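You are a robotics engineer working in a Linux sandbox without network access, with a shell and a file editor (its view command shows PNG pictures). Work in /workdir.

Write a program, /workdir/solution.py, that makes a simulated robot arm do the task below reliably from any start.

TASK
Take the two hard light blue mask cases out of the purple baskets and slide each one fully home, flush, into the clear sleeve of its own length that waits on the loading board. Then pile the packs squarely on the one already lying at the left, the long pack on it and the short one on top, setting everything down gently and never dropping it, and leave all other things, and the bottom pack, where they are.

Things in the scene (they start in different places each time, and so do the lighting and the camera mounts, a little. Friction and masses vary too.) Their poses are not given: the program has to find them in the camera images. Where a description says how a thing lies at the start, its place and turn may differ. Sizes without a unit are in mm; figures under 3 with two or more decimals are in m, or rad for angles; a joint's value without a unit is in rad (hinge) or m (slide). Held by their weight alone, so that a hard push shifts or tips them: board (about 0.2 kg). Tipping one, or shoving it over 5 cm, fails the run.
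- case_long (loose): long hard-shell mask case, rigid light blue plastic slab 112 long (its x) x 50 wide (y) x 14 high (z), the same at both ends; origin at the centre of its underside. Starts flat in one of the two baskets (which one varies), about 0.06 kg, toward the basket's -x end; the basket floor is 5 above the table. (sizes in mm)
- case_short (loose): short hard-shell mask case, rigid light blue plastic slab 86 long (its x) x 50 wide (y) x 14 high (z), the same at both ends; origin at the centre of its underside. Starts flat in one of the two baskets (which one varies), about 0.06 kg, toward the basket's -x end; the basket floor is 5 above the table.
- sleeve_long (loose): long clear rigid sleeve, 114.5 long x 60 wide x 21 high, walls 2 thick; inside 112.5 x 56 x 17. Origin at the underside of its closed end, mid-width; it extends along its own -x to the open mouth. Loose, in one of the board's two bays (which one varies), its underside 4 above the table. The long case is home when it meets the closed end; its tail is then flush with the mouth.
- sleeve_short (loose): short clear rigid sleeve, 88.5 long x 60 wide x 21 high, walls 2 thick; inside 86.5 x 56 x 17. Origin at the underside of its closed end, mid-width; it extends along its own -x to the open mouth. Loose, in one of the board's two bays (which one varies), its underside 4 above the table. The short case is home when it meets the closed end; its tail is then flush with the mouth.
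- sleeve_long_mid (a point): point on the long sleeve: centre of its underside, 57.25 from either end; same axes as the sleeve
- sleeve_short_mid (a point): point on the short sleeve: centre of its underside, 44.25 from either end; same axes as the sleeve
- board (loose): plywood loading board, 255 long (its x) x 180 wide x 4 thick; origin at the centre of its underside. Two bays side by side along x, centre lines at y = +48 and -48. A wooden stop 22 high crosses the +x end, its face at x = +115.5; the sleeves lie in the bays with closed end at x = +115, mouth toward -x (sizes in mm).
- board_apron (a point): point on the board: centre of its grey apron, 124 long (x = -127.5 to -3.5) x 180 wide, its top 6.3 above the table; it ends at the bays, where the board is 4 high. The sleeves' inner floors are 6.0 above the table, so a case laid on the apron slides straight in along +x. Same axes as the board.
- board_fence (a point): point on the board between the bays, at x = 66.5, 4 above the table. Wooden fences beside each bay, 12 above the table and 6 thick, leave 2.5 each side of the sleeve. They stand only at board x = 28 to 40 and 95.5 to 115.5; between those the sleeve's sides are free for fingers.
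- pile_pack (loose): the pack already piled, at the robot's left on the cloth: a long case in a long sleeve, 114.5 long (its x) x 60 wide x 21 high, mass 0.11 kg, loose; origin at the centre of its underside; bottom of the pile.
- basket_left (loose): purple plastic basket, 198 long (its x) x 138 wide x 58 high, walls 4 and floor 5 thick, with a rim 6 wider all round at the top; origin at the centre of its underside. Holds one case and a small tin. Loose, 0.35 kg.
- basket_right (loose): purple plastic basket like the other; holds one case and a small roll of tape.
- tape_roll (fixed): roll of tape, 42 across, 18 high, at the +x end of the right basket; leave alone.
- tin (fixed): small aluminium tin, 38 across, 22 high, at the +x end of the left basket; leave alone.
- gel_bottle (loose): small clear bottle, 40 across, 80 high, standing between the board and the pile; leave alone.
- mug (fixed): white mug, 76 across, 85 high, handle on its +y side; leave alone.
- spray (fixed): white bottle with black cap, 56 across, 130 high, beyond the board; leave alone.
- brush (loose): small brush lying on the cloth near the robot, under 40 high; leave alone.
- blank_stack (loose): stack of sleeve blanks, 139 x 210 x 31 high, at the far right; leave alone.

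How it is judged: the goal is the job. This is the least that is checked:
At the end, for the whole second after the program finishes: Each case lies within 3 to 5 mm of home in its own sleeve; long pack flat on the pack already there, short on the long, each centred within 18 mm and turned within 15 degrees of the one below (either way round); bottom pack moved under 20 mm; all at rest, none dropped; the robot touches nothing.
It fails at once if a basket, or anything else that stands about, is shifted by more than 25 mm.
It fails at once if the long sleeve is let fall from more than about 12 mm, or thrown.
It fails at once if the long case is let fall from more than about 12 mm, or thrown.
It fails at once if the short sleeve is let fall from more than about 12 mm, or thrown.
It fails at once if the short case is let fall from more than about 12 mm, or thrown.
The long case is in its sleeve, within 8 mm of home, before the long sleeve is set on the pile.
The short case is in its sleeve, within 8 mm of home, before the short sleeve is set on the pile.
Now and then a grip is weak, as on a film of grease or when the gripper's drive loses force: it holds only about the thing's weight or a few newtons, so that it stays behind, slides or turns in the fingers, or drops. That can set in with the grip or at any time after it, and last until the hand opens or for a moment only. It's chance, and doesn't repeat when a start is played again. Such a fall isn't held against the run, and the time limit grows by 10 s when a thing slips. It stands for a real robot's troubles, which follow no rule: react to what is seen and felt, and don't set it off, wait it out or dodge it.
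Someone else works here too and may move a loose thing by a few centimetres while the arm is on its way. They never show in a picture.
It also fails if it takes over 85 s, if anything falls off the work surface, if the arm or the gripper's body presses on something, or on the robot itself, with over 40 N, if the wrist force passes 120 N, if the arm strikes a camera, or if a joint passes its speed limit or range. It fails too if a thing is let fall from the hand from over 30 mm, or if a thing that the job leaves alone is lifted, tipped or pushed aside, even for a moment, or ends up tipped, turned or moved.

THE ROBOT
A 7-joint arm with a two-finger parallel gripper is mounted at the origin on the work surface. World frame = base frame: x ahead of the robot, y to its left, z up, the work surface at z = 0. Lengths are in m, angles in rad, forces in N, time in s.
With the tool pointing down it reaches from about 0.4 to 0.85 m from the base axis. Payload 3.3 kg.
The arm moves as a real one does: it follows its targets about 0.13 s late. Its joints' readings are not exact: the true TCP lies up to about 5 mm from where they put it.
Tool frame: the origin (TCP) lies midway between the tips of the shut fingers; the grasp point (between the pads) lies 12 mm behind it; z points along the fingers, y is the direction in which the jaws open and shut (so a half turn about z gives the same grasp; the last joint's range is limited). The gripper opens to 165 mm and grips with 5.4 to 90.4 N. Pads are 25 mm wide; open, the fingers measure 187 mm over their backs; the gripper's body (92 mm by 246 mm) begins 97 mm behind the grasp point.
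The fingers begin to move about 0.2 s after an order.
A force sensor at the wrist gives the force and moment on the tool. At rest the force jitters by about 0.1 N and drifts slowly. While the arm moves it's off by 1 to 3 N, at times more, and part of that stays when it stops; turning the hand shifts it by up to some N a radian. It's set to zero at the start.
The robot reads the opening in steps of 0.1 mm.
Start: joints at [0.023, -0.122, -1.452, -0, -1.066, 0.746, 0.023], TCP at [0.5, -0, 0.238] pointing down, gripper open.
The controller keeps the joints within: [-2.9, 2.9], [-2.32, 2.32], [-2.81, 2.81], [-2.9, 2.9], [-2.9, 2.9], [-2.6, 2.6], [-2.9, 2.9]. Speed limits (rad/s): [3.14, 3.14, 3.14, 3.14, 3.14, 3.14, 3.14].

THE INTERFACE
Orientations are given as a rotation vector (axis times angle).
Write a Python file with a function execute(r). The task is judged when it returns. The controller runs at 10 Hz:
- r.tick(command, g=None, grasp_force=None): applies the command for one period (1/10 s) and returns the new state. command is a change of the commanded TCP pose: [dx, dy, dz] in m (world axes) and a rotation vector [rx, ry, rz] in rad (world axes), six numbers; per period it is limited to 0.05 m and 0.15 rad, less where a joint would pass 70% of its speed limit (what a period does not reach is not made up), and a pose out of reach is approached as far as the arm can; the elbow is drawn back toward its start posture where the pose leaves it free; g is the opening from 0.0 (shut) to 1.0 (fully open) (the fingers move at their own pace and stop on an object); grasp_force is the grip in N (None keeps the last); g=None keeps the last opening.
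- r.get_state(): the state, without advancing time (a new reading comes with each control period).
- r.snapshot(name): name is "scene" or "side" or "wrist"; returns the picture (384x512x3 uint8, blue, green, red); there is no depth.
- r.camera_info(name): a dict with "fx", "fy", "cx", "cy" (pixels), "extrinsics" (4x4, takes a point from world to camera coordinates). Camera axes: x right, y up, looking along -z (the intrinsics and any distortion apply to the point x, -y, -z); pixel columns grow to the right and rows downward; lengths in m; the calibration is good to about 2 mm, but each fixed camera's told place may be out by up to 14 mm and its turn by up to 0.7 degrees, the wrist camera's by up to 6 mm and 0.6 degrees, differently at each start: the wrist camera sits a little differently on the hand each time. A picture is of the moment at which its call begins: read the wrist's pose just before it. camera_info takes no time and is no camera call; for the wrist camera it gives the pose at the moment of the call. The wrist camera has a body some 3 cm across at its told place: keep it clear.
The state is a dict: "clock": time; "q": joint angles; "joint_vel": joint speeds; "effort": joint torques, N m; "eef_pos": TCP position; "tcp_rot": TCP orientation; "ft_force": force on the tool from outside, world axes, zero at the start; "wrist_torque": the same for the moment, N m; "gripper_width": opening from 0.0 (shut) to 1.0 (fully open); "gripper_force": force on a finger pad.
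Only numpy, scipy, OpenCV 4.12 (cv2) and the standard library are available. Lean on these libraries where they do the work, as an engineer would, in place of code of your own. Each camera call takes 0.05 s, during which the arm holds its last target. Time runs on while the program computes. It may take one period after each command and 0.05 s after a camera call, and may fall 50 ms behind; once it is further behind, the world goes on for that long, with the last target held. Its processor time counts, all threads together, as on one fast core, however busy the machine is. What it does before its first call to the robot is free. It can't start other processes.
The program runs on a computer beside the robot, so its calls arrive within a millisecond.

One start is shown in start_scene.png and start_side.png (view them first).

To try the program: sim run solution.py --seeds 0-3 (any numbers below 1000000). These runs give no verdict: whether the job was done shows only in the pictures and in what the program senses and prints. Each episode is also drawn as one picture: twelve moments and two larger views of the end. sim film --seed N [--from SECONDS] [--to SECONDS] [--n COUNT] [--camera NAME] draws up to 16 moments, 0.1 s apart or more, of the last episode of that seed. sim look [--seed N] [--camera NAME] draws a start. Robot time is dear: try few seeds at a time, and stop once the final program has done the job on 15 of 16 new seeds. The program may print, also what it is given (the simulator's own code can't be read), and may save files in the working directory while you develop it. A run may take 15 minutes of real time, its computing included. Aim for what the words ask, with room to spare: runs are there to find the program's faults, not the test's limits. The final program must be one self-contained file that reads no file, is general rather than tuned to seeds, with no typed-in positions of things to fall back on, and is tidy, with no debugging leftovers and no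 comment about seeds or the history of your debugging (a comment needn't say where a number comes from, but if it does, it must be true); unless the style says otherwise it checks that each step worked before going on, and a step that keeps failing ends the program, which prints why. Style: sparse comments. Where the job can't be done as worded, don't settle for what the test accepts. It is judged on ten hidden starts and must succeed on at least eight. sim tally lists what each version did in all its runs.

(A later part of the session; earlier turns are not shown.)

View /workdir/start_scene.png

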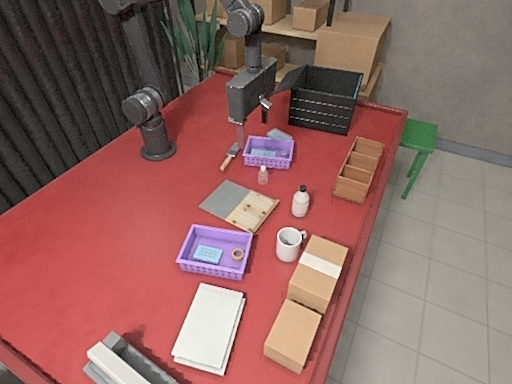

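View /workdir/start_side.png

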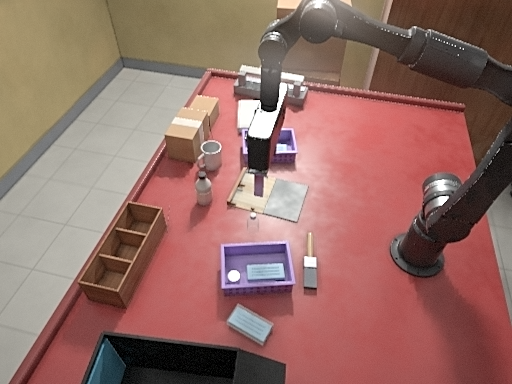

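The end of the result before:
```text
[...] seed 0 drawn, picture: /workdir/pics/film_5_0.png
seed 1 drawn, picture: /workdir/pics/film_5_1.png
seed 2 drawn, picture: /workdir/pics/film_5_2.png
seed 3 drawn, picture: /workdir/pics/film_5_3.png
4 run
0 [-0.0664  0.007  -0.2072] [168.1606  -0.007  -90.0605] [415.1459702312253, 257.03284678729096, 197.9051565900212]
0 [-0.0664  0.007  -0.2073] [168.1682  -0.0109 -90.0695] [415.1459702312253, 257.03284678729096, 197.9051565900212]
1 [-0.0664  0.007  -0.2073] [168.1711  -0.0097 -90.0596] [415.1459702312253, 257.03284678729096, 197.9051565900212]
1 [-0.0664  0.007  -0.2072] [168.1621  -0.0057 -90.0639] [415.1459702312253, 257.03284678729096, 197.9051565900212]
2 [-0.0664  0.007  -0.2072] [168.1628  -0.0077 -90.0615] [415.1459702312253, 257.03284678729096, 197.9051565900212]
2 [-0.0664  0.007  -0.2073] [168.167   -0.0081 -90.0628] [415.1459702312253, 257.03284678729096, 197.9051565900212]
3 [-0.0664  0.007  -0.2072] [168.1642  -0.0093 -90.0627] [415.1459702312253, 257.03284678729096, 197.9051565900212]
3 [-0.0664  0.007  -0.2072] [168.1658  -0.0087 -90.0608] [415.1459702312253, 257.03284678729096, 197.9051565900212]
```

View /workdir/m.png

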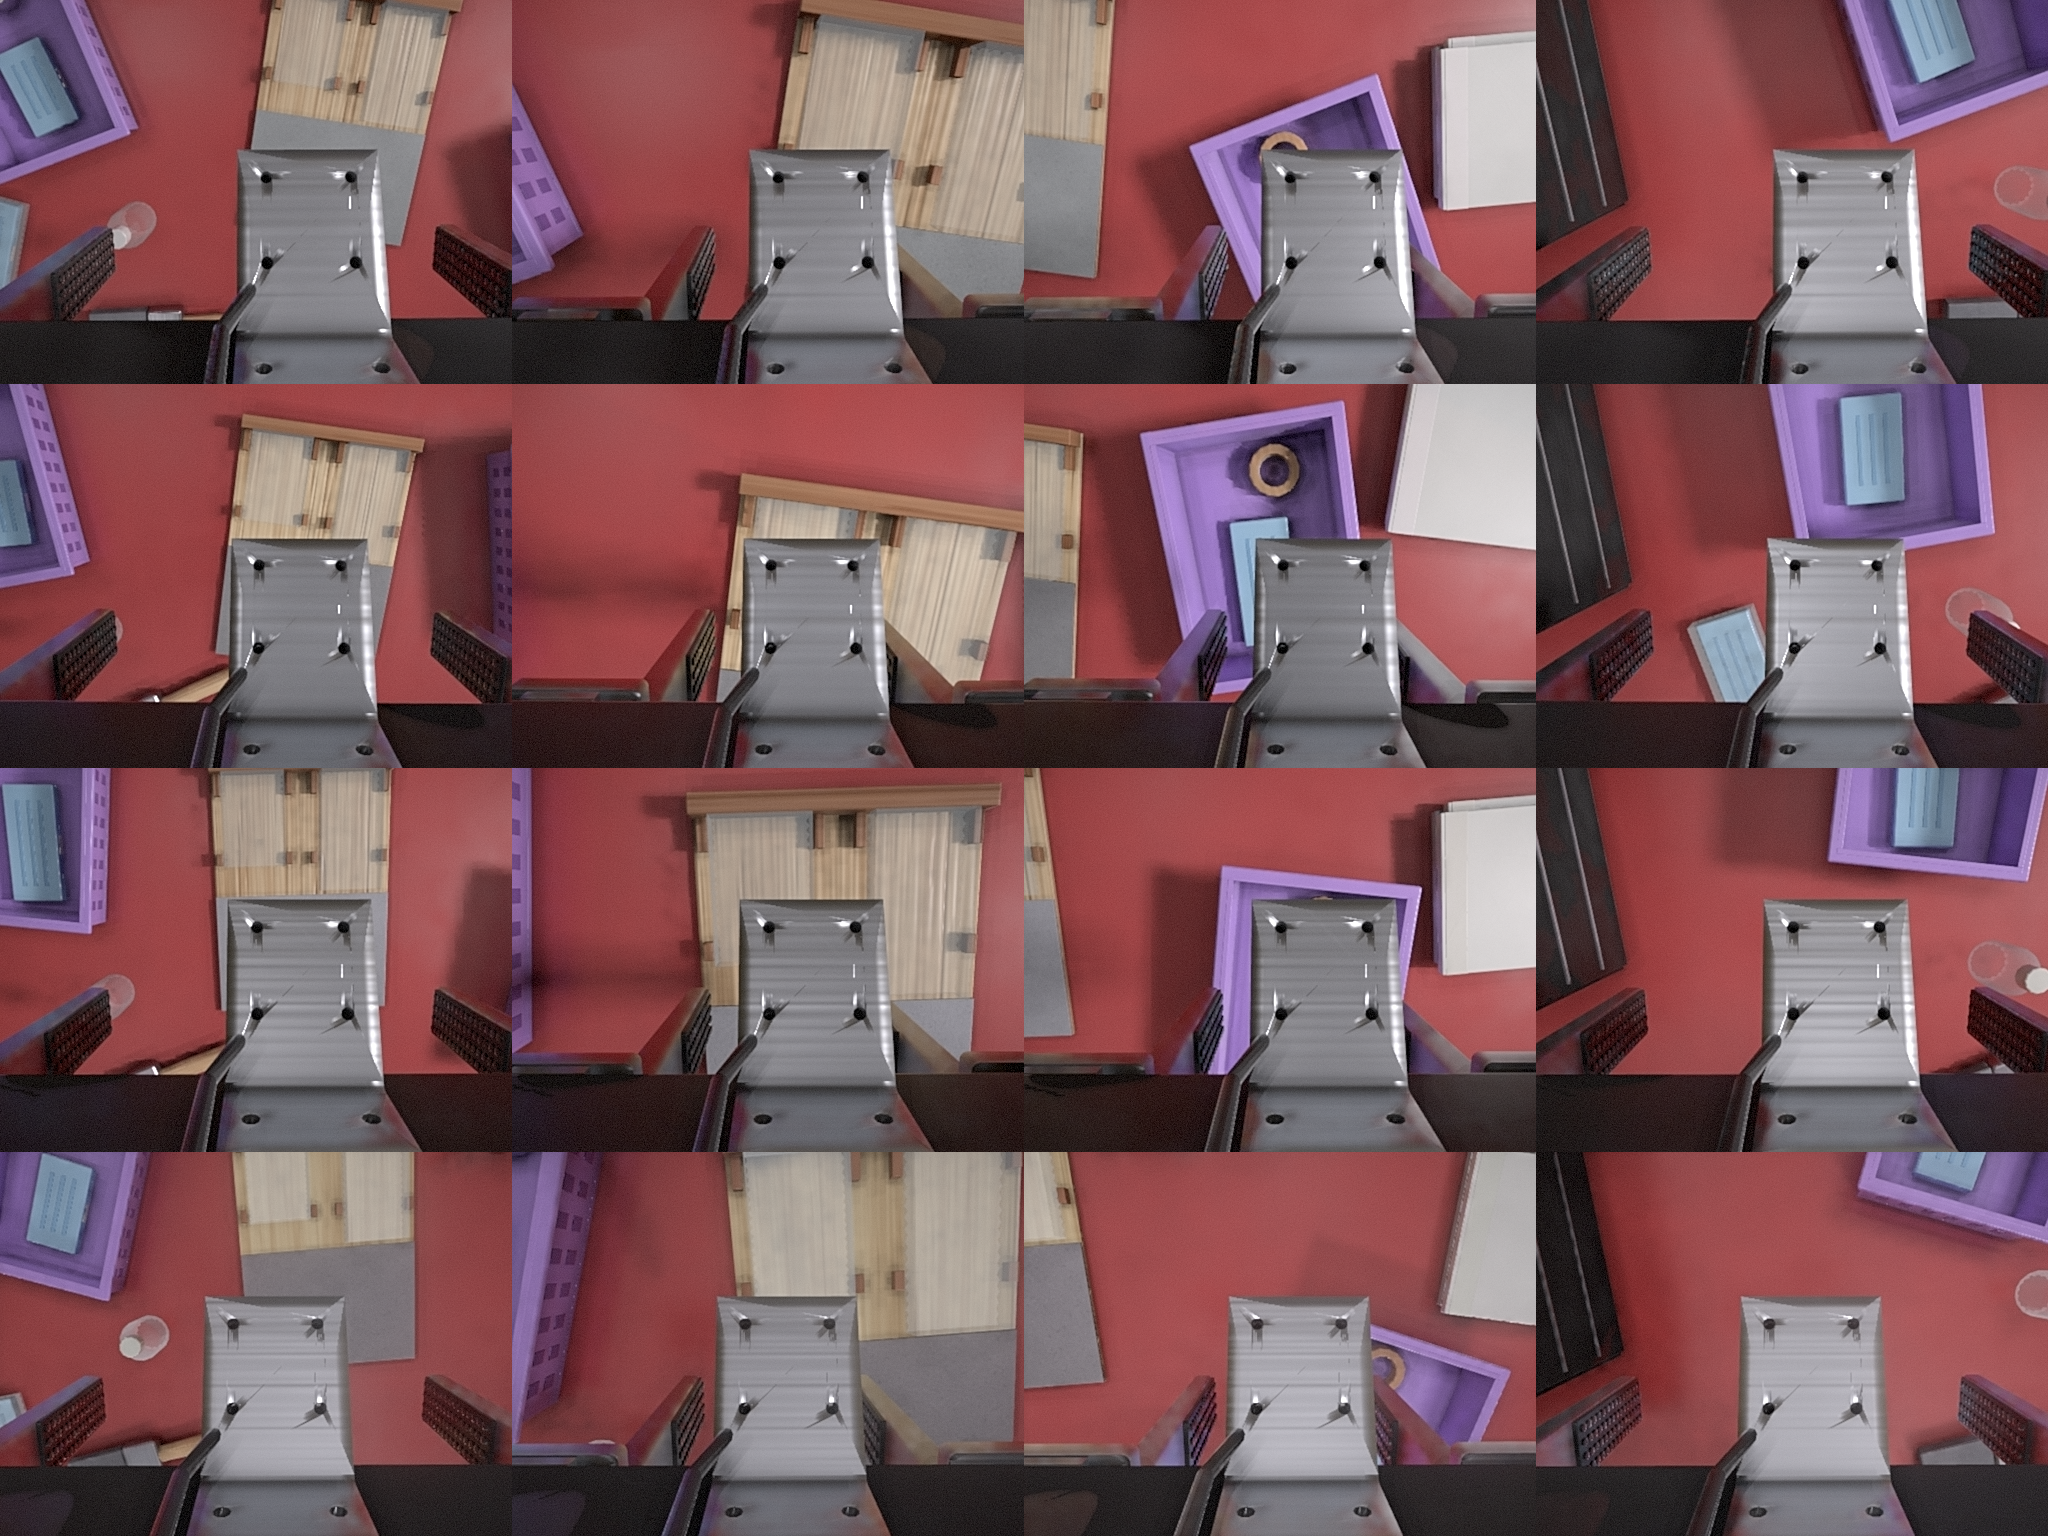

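```bash
cd /workdir; python3 -c "
import cv2,numpy as np,pickle
rows=[]
for k in range(4):
  sh,log=pickle.load(open(f'd/sv{k}.pk','rb'))
  w=[s for s in sh if s['n']=='wrist']
  im=w[1]['im'][:250,130:].astype(np.float32)
  im=cv2.resize(im,None,fx=1.6,fy=1.6,interpolation=cv2.INTER_CUBIC)
  b,g,r=cv2.split(cv2.GaussianBlur(im,(0,0),1.2)+1)
  f=np.clip(np.log(r/b)*400,0,255); f2=np.clip(np.log(g/b)*700,0,255)
  rows.append(np.hstack([im,cv2.merge([f]*3),cv2.merge([f2]*3)]))
cv2.imwrite('m.png',np.vstack(rows))
"
```

View /workdir/m.png

View /workdir/pics/film_5_0.png

```text
[ WARN:0@0.210] global loadsave.cpp:1063 imwrite_ Unsupported depth image for selected encoder is fallbacked to CV_8U.
```

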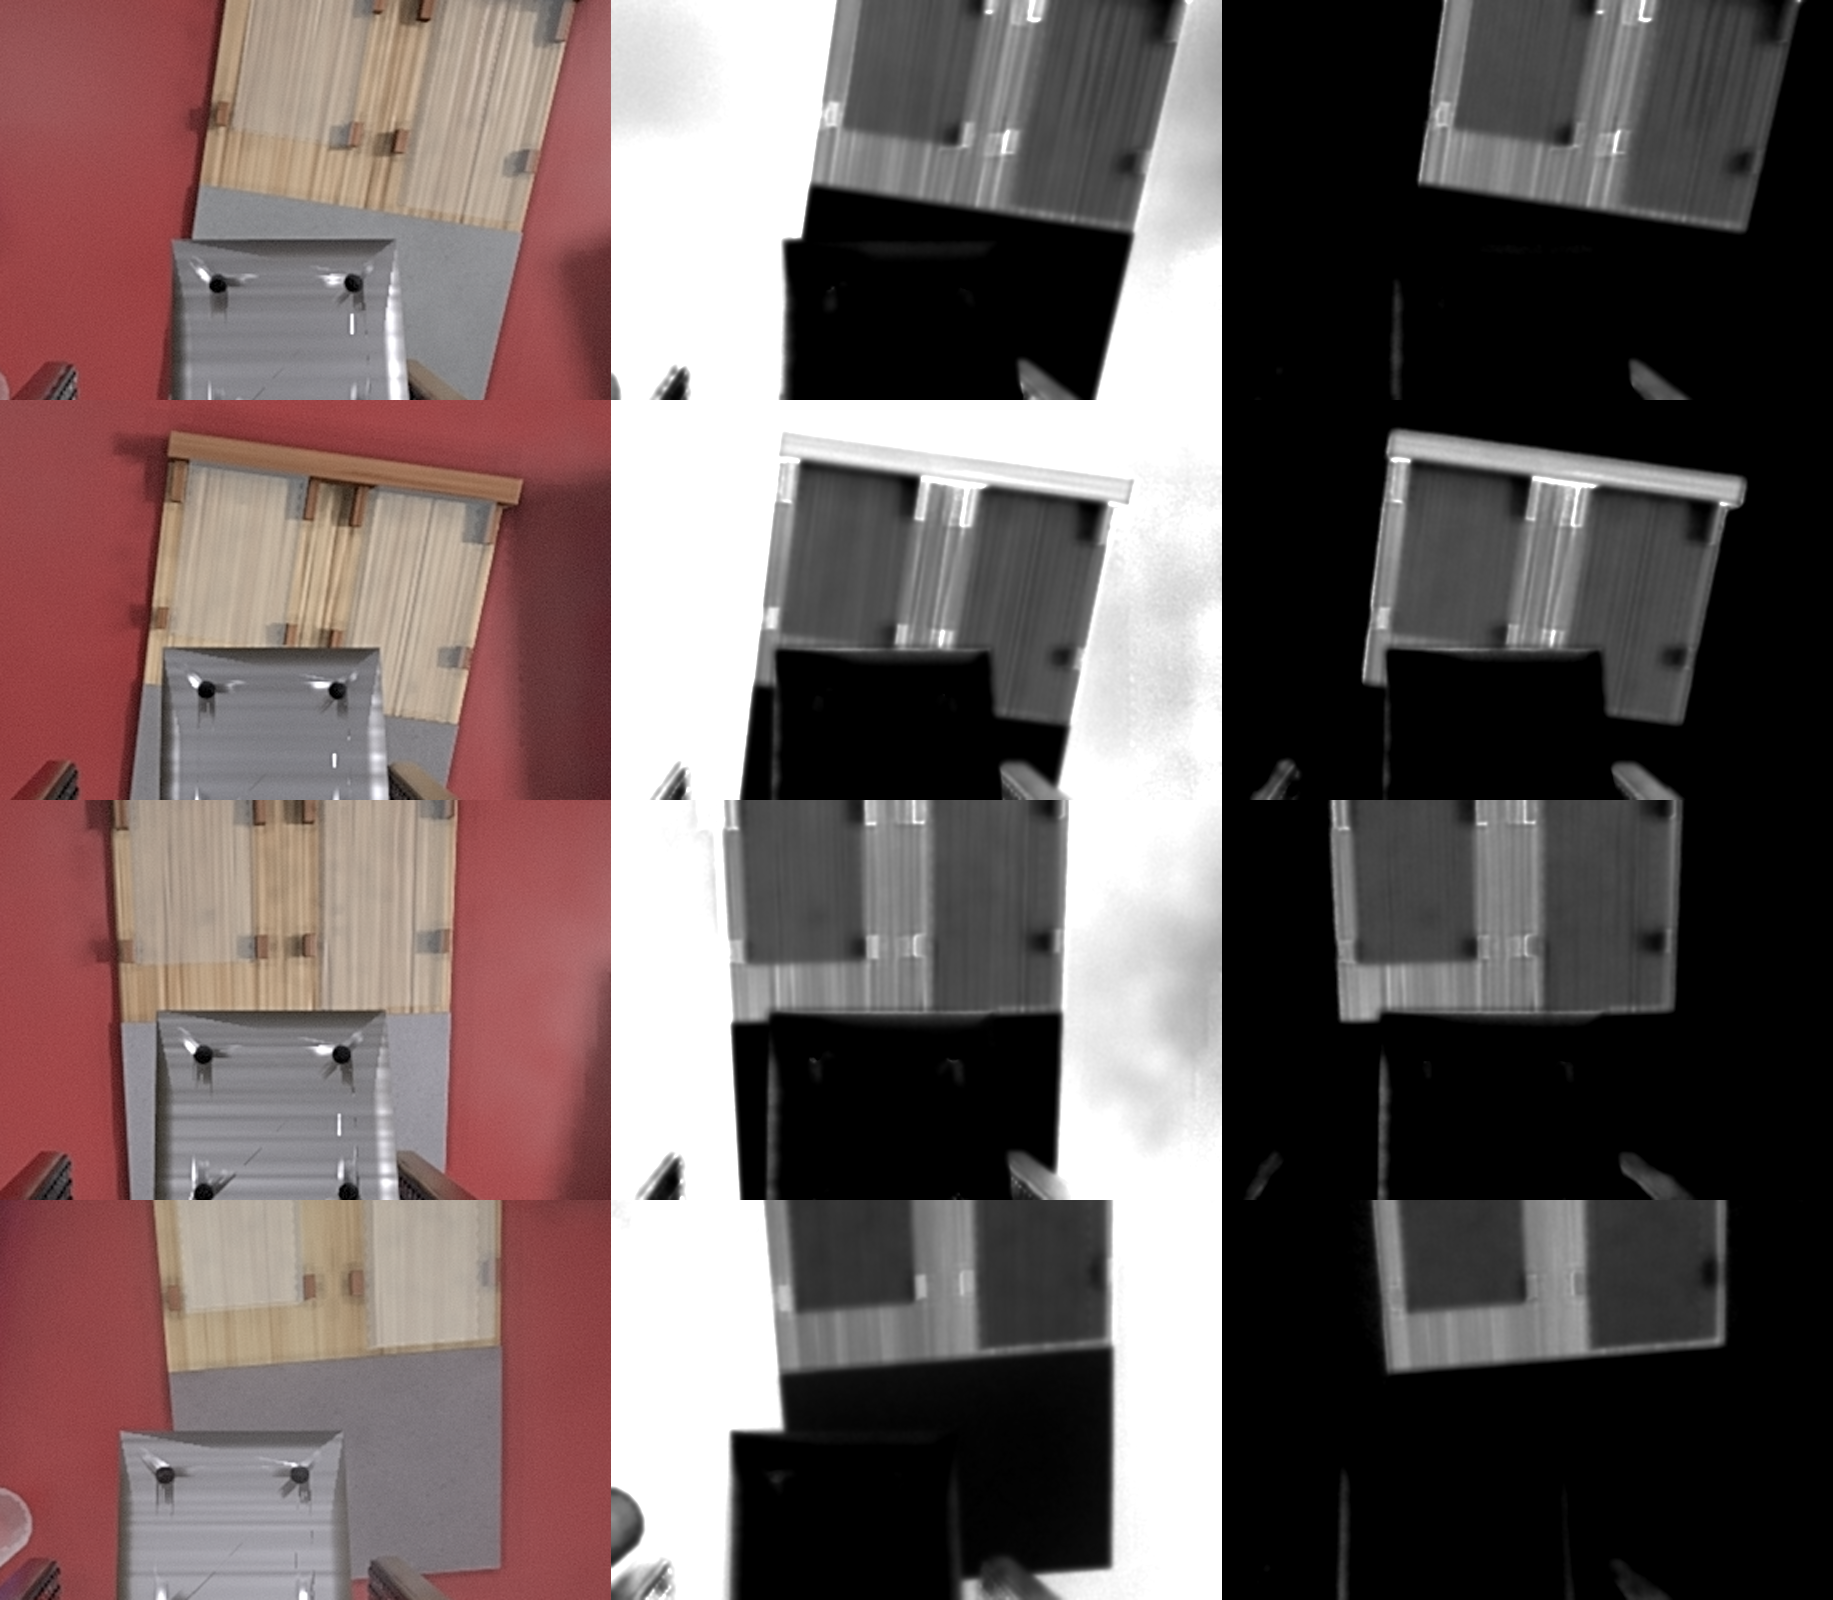

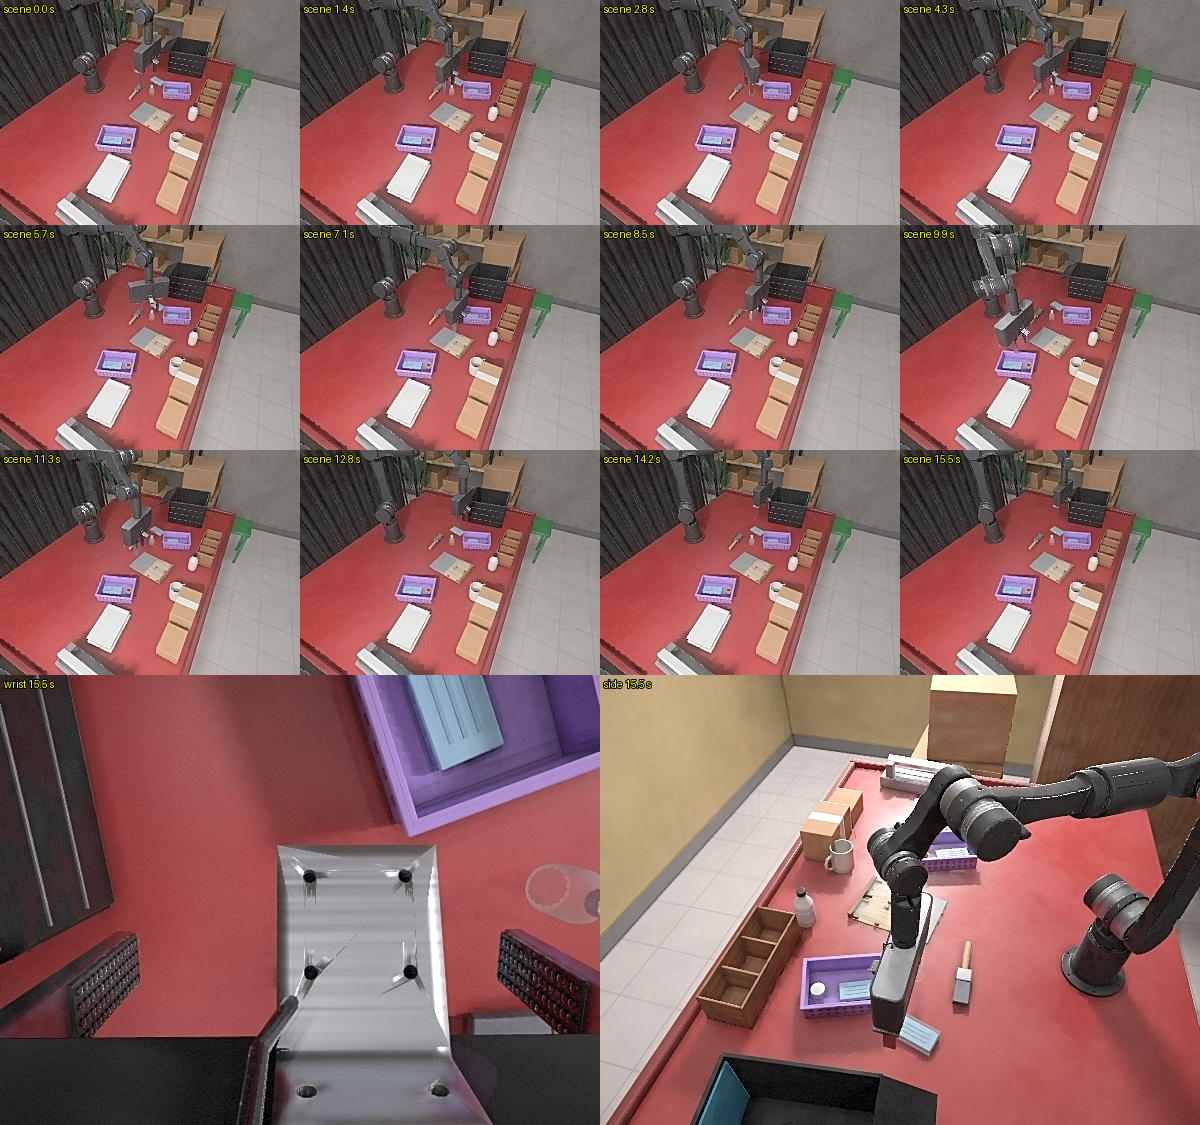

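```bash
cd /workdir; cat > t1.py <<'E'
import cv2,numpy as np,pickle
from scipy.spatial.transform import Rotation as R
np.set_printoptions(precision=2,suppress=True,linewidth=160)
sh,log=pickle.load(open('d/sv0.pk','rb'))
for p,s in log[52:125]: print(round(s['clock'],2),p*1e3,(s['eef_pos']-p)*1e3,(R.from_rotvec(s['tcp_rot'])*R.from_rotvec([0,np.pi,0]).inv()).as_rotvec()*1e3,s['ft_force'],s['wrist_torque']*1e3,round(s['gripper_width']*165,1))
print([round(s['gripper_width']*165,1) for p,s in log[:12]])
rows=[]
for k in range(4):
  sh,log=pickle.load(open(f'd/sv{k}.pk','rb'))
  row=[]
  for s in sh[:2]:
    X,Y=np.meshgrid(np.arange(1.0,.2,-.002),np.arange(.7,-.7,-.002),indexing='ij')
    P=np.stack([X,Y,X*0+.015,X*0+1],-1)@s['ci']['extrinsics'].T
    c=s['ci'];u=c['cx']+c['fx']*P[...,0]/-P[...,2];v=c['cy']+c['fy']*P[...,1]/P[...,2]
    row.append(cv2.remap(s['im'],u.astype('f4'),v.astype('f4'),1))
  rows.append(np.hstack(row))
cv2.imwrite('m.png',np.vstack(rows))
E
python3 t1.py
```

View /workdir/m.png

```text
5.6 [501.18   0.   158.03] [ 0.27 -0.68  2.9 ] [  -3.74   -4.32 -798.27] [ 0.87 -0.89  0.21] [ -6.38 -23.73   3.12] 99.0
5.7 [504.44   0.   152.59] [-2.03 -0.66  6.98] [  -3.98   -3.88 -782.21] [ 0.49 -1.01  0.53] [-18.69  19.55   7.93] 99.0
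5.8 [509.38   0.   144.38] [-3.11 -0.55 11.76] [  -3.02   -6.2  -744.49] [ 1.11 -0.77  0.54] [ 7.05 13.52  4.87] 82.9
5.9 [515.56   0.   134.07] [-3.95 -0.43 15.61] [  -2.42   -8.28 -685.22] [ 0.77 -1.91  1.41] [-11.98  -0.27   8.7 ] 75.3
6.0 [522.57   0.   122.38] [-5.1  -0.27 17.79] [  -2.61   -8.47 -608.2 ] [1.8  0.21 1.02] [ 7.77 -0.93  6.98] 74.4
6.1 [530.   0. 110.] [-5.83 -0.07 18.95] [  -2.89   -8.45 -518.71] [1.07 0.32 0.79] [13.9   4.53  4.55] 74.3
6.2 [537.43   0.    97.62] [-6.02  0.   19.23] [  -3.22   -8.48 -422.38] [ 0.38 -0.33  0.53] [ 4.3  -6.71  2.32] 74.3
6.3 [544.44   0.    85.93] [-5.68 -0.13 18.64] [  -3.6    -8.55 -324.17] [-0.63 -1.31  0.04] [10.01  5.95  2.79] 74.3
6.4 [550.62   0.    75.62] [-4.85 -0.19 17.14] [  -3.73   -8.44 -228.28] [ 0.08  0.01 -0.93] [10.89 -1.16  2.1 ] 74.3
6.5 [555.56   0.    67.41] [-3.56 -0.11 14.71] [  -3.58   -8.25 -144.53] [-0.86 -0.33 -0.77] [12.74  2.51  5.74] 74.3
6.6 [558.82   0.    61.97] [-2.03 -0.14 11.19] [ -3.59  -7.56 -76.28] [-0.11 -0.54 -0.67] [ 0.81 -2.73  8.16] 74.3
6.7 [560.   0.  60.] [-0.08 -0.11  6.65] [ -3.49  -6.64 -28.83] [ 1.33  0.05 -0.15] [21.64 -7.76  2.25] 74.3
6.8 [560.   0.  60.] [ 1.5  -0.11  3.39] [-3.16 -6.3  -5.71] [-0.21  0.03 -0.54] [15.33 15.28 -1.86] 74.3
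6.9 [560.   0.  60.] [ 2.11 -0.17  2.54] [-2.6  -6.71  0.74] [-0.35  0.12  0.33] [17.39 24.06 -3.34] 74.3
7.0 [560.   0.  60.] [ 2.34 -0.36  2.48] [-2.19 -7.2   1.52] [-0.26  0.42  0.02] [20.68 22.66  2.27] 74.3
7.1 [560.   0.  60.] [ 2.28 -0.56  2.27] [-1.98 -7.21  1.11] [-0.23  0.41  0.12] [13.04 29.46 -6.56] 74.3
7.35 [560.    0.   64.3] [ 1.78 -0.81 -2.59] [-1.71 -6.38  0.41] [0.2  0.35 0.25] [ 5.68 14.44 -0.65] 74.3
7.45 [560.     0.    75.62] [  0.56  -0.76 -12.93] [-1.56 -2.92  0.27] [ 0.08  0.52 -2.04] [ 6.36 -8.18 -0.32] 74.3
7.55 [560.     0.    91.64] [ -0.62  -0.77 -20.05] [-1.64  0.6   0.12] [ 0.27  0.42 -1.55] [12.86 36.9  -5.11] 74.3
7.65 [560.   0. 110.] [  0.54  -0.78 -22.63] [-1.62 -1.96 -0.04] [-0.8  -0.39 -0.84] [7.14 5.11 1.22] 74.3
7.75 [560.     0.   128.36] [  1.53  -0.77 -22.25] [-1.59 -4.63 -0.11] [-0.83  0.27  0.28] [ 6.21  4.69 -3.47] 74.3
7.85 [560.     0.   144.38] [  1.97  -0.73 -19.51] [-1.5  -6.23 -0.13] [0.61 0.27 0.61] [ 4.68 15.58  0.22] 74.3
7.95 [560.    0.  155.7] [  2.16  -0.72 -14.3 ] [-1.45 -7.2  -0.28] [-0.47  0.39  1.12] [ 5.2  24.75 -2.84] 74.3
8.05 [560.   0. 160.] [ 2.2  -0.79 -6.48] [-1.52 -7.76 -0.32] [-0.11  0.6   0.49] [16.91  9.85  3.9 ] 74.3
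8.15 [560.   0. 160.] [ 1.93 -0.76 -0.54] [-1.52 -7.23 -0.24] [-0.49 -0.09  0.78] [10.7  23.09 -3.64] 74.3
8.25 [560.   0. 160.] [ 1.41 -0.79  0.78] [-1.54 -5.82 -0.34] [-0.19 -0.23  0.24] [-2.23 34.52 -0.86] 74.3
8.35 [560.   0. 160.] [ 1.13 -0.76  0.93] [-1.52 -5.06 -0.29] [-0.38 -0.18  0.33] [ 2.48 28.35 -1.17] 74.3
8.45 [560.   0. 160.] [ 1.16 -0.79  1.05] [-1.58 -5.14 -0.35] [-0.24  0.08  0.25] [ 2.02 25.9  -3.92] 74.3
8.55 [559.13  -4.81 160.  ] [2.03 3.98 1.07] [-1.54 -5.14 -0.02] [-0.22  0.03 -0.13] [ 9.01 20.28 -2.71] 74.3
8.65 [556.68 -18.28 160.  ] [ 4.14 14.03  1.76] [-0.81 -5.65  3.12] [-0.03  0.09 -0.99] [116.68  11.82   3.06] 74.3
8.75 [552.92 -38.97 160.  ] [ 6.78 22.81  2.89] [-0.93 -7.84  2.85] [1.25 1.76 0.46] [140.24 -18.67  -0.08] 74.3
8.85 [548.1  -65.42 160.  ] [ 8.13 30.07  2.71] [-1.15 -7.35  1.99] [-0.75  1.63 -1.11] [106.8   -7.4    4.51] 74.3
8.95 [542.51 -96.21 160.  ] [ 9.21 35.77  2.71] [-1.53 -6.91  1.39] [-1.77 -0.18 -0.74] [78.19 15.43 -0.9 ] 74.3
9.05 [ 536.38 -129.88  160.  ] [10.17 39.79  2.77] [-1.95 -6.95  0.96] [-1.09 -0.3   0.49] [66.57 18.62 11.18] 74.3
9.15 [ 530. -165.  160.] [10.32 42.1   2.72] [-2.47 -7.36  0.5 ] [1.04 0.37 1.11] [ 43.24 -27.61   0.71] 74.3
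9.25 [ 523.62 -200.12  160.  ] [ 8.73 43.09  2.01] [-2.31 -4.82  0.12] [-0.14  0.1  -0.05] [25.09 41.89 -0.59] 74.3
9.35 [ 517.49 -233.79  160.  ] [ 8.32 41.96  1.96] [-2.43 -4.85 -0.46] [ 0.43 -0.04 -0.33] [ 9.1  12.74  2.59] 74.3
9.45 [ 511.9  -264.58  160.  ] [ 7.39 38.39  2.04] [-2.47 -4.96 -2.19] [0.27 0.11 1.04] [ 4.65  7.01 -1.57] 74.3
9.55 [ 507.08 -291.03  160.  ] [ 5.74 32.52  2.08] [-2.55 -4.94 -6.9 ] [ 0.53  0.13 -0.6 ] [40.13  3.6  -2.66] 74.3
9.65 [ 503.32 -311.72  160.  ] [ 4.31 26.09  2.02] [-2.6  -4.91 -7.75] [ 0.79 -1.83  0.25] [-72.19  35.37  -1.49] 74.3
9.75 [ 500.87 -325.19  160.  ] [ 2.6  17.55  1.99] [-3.07 -5.26 -8.36] [-0.45 -1.58 -0.09] [-94.48  47.4   -4.93] 74.3
9.85 [ 500. -330.  160.] [1.35 7.01 1.96] [-4.26 -6.77 -7.69] [-0.62 -1.3   0.43] [-113.65   62.71   -3.65] 74.3
9.95 [ 500. -330.  160.] [1.15 0.07 1.75] [-4.23 -7.98 -5.37] [-0.4  -0.84 -0.1 ] [-86.42  41.22  -2.99] 74.3
10.05 [ 500. -330.  160.] [ 0.84 -0.68  1.54] [-2.08 -6.19 -2.86] [-0.22  0.02 -0.29] [-7.8  22.26  4.16] 74.3
10.15 [ 500. -330.  160.] [0.07 0.12 1.41] [ 0.29 -3.11 -1.32] [-0.4   0.83 -0.31] [56.2  58.43 -1.53] 74.3
10.25 [ 500. -330.  160.] [ 0.27 -0.02  1.34] [ 0.19 -3.2  -0.84] [-0.05  0.14  0.12] [5.24 3.7  0.67] 74.3
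10.45 [ 500.   -326.16  160.  ] [ 1.03 -4.06  1.29] [-0.68 -4.6  -0.54] [-0.46  0.01 -0.23] [-20.91  46.52  -5.07] 74.3
10.55 [ 500.   -315.16  160.  ] [  3.41 -13.02   1.47] [-3.36 -8.93 -1.24] [-0.02 -1.04  0.44] [-72.69  45.33  -2.28] 74.3
10.65 [ 500.  -297.8  160. ] [  4.07 -21.15   1.46] [ -4.13 -10.37  -1.47] [ 0.41 -1.78  0.64] [-94.79  34.24  -6.6 ] 74.3
10.75 [ 500.   -274.88  160.  ] [  3.12 -27.33   1.26] [-2.5  -8.14 -1.25] [-0.36 -2.18  0.77] [-81.73  33.2   -5.01] 74.3
10.85 [ 500.   -247.19  160.  ] [  2.87 -32.94   1.36] [-1.9  -7.48 -0.7 ] [-0.75 -1.86 -0.95] [-56.57  27.36 -11.46] 74.3
10.95 [ 500.   -215.52  160.  ] [  3.14 -38.04   1.59] [-1.84 -7.81 -0.33] [ 1.1  -1.65 -0.18] [-62.23  18.18  -1.17] 74.3
11.05 [ 500.   -180.67  160.  ] [  3.35 -42.14   1.77] [-1.63 -7.97 -0.06] [ 1.69 -0.24  0.07] [-42.11  20.44  -3.61] 74.3
11.15 [ 500.   -143.44  160.  ] [  3.21 -45.24   1.82] [-1.09 -7.26  0.12] [-0.98 -0.39 -0.78] [-38.86  12.77  -3.47] 74.3
11.25 [ 500.   -104.62  160.  ] [  2.27 -47.19   1.92] [-0.15 -4.58  0.34] [0.19 0.38 0.48] [-25.15  13.07   2.57] 74.3
11.35 [500. -65. 160.] [  2.08 -48.5    1.93] [ 0.01 -4.02  0.53] [-0.8  -0.72  0.43] [-6.63 20.86 -3.78] 74.3
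11.45 [500.   -25.38 160.  ] [  2.09 -48.86   1.96] [ 0.06 -4.07  0.78] [-0.07 -1.02 -1.82] [-2.75 20.38  3.8 ] 74.3
11.55 [500.    13.44 160.  ] [  2.01 -48.18   1.99] [-0.05 -4.05  1.28] [-0.63 -0.26 -0.45] [ 5.12 24.4  -3.3 ] 74.3
11.65 [500.    50.67 160.  ] [  1.88 -45.89   1.99] [-0.17 -4.02  3.15] [ 0.67 -0.35  1.47] [ 1.08 17.43  1.29] 74.3
11.75 [500.    85.52 160.  ] [  1.35 -42.55   1.53] [ 0.06 -6.02  7.25] [ 0.66 -1.67  0.15] [-5.66 -7.12 -8.29] 74.3
11.85 [500.   117.19 160.  ] [ -1.23 -39.31   0.85] [-0.43 -1.31  8.64] [-1.49 -0.57  0.63] [39.24 82.07  0.82] 74.3
11.95 [500.   144.88 160.  ] [ -1.47 -34.82   0.87] [-0.4  -1.73  8.91] [ 1.78 -0.15 -0.62] [67.37  7.11 -0.65] 74.3
12.05 [500.  167.8 160. ] [ -1.78 -29.36   0.86] [-0.52 -1.76  9.11] [-0.09  1.13 -1.2 ] [74.45 14.41  2.1 ] 74.3
12.15 [500.   185.16 160.  ] [ -2.   -22.76   0.86] [-0.51 -2.03  9.42] [ 0.98  0.62 -0.36] [84.02 11.28 -1.18] 74.3
12.25 [500.   196.16 160.  ] [ -1.75 -14.99   0.86] [-0.   -3.43  9.36] [-0.22  2.16 -0.21] [111.06  37.3   -4.7 ] 74.3
12.35 [500. 200. 160.] [-0.44 -6.49  1.01] [ 0.58 -6.06  7.24] [ 0.13  1.81 -0.29] [126.43  39.87   0.59] 74.3
12.45 [500. 200. 160.] [ 0.3  -1.38  1.15] [-0.3  -6.25  4.83] [-0.56  0.97  0.22] [72.56 27.82  4.1 ] 74.3
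12.55 [500. 200. 160.] [ 0.61 -0.74  1.18] [-1.54 -5.44  2.38] [0.26 0.38 0.14] [19.24 -5.81  8.12] 74.3
12.65 [500. 200. 160.] [-0.07 -1.27  1.22] [-3.16 -2.63  1.07] [0.27 0.23 0.09] [ 9.15 -5.29  0.16] 74.3
12.75 [500. 200. 160.] [-0.   -1.25  1.18] [-3.29 -2.35  0.67] [-0.    0.11  0.08] [15.32 -1.84 -0.14] 74.3
12.9 [498.6  203.64 160.  ] [ 1.79 -4.67  1.18] [-2.87 -3.21 -0.83] [ 0.02  0.11 -0.07] [-1.05  8.45  3.69] 74.3
13.0 [494.8  213.52 160.  ] [  5.93 -13.99   1.23] [-4.74 -5.05 -7.21] [ 1.22 -3.11 -0.07] [-269.38  -90.01   -0.66] 74.3
13.1 [489.2  228.08 160.  ] [  8.23 -19.03   1.23] [-3.19 -5.14 -6.77] [ 0.77 -0.64 -0.52] [-112.36  -29.72   -4.01] 90.6
[165.0, 165.0, 148.6, 123.4, 102.9, 99.5, 99.1, 99.0, 99.0, 99.0, 99.0, 99.0]
```

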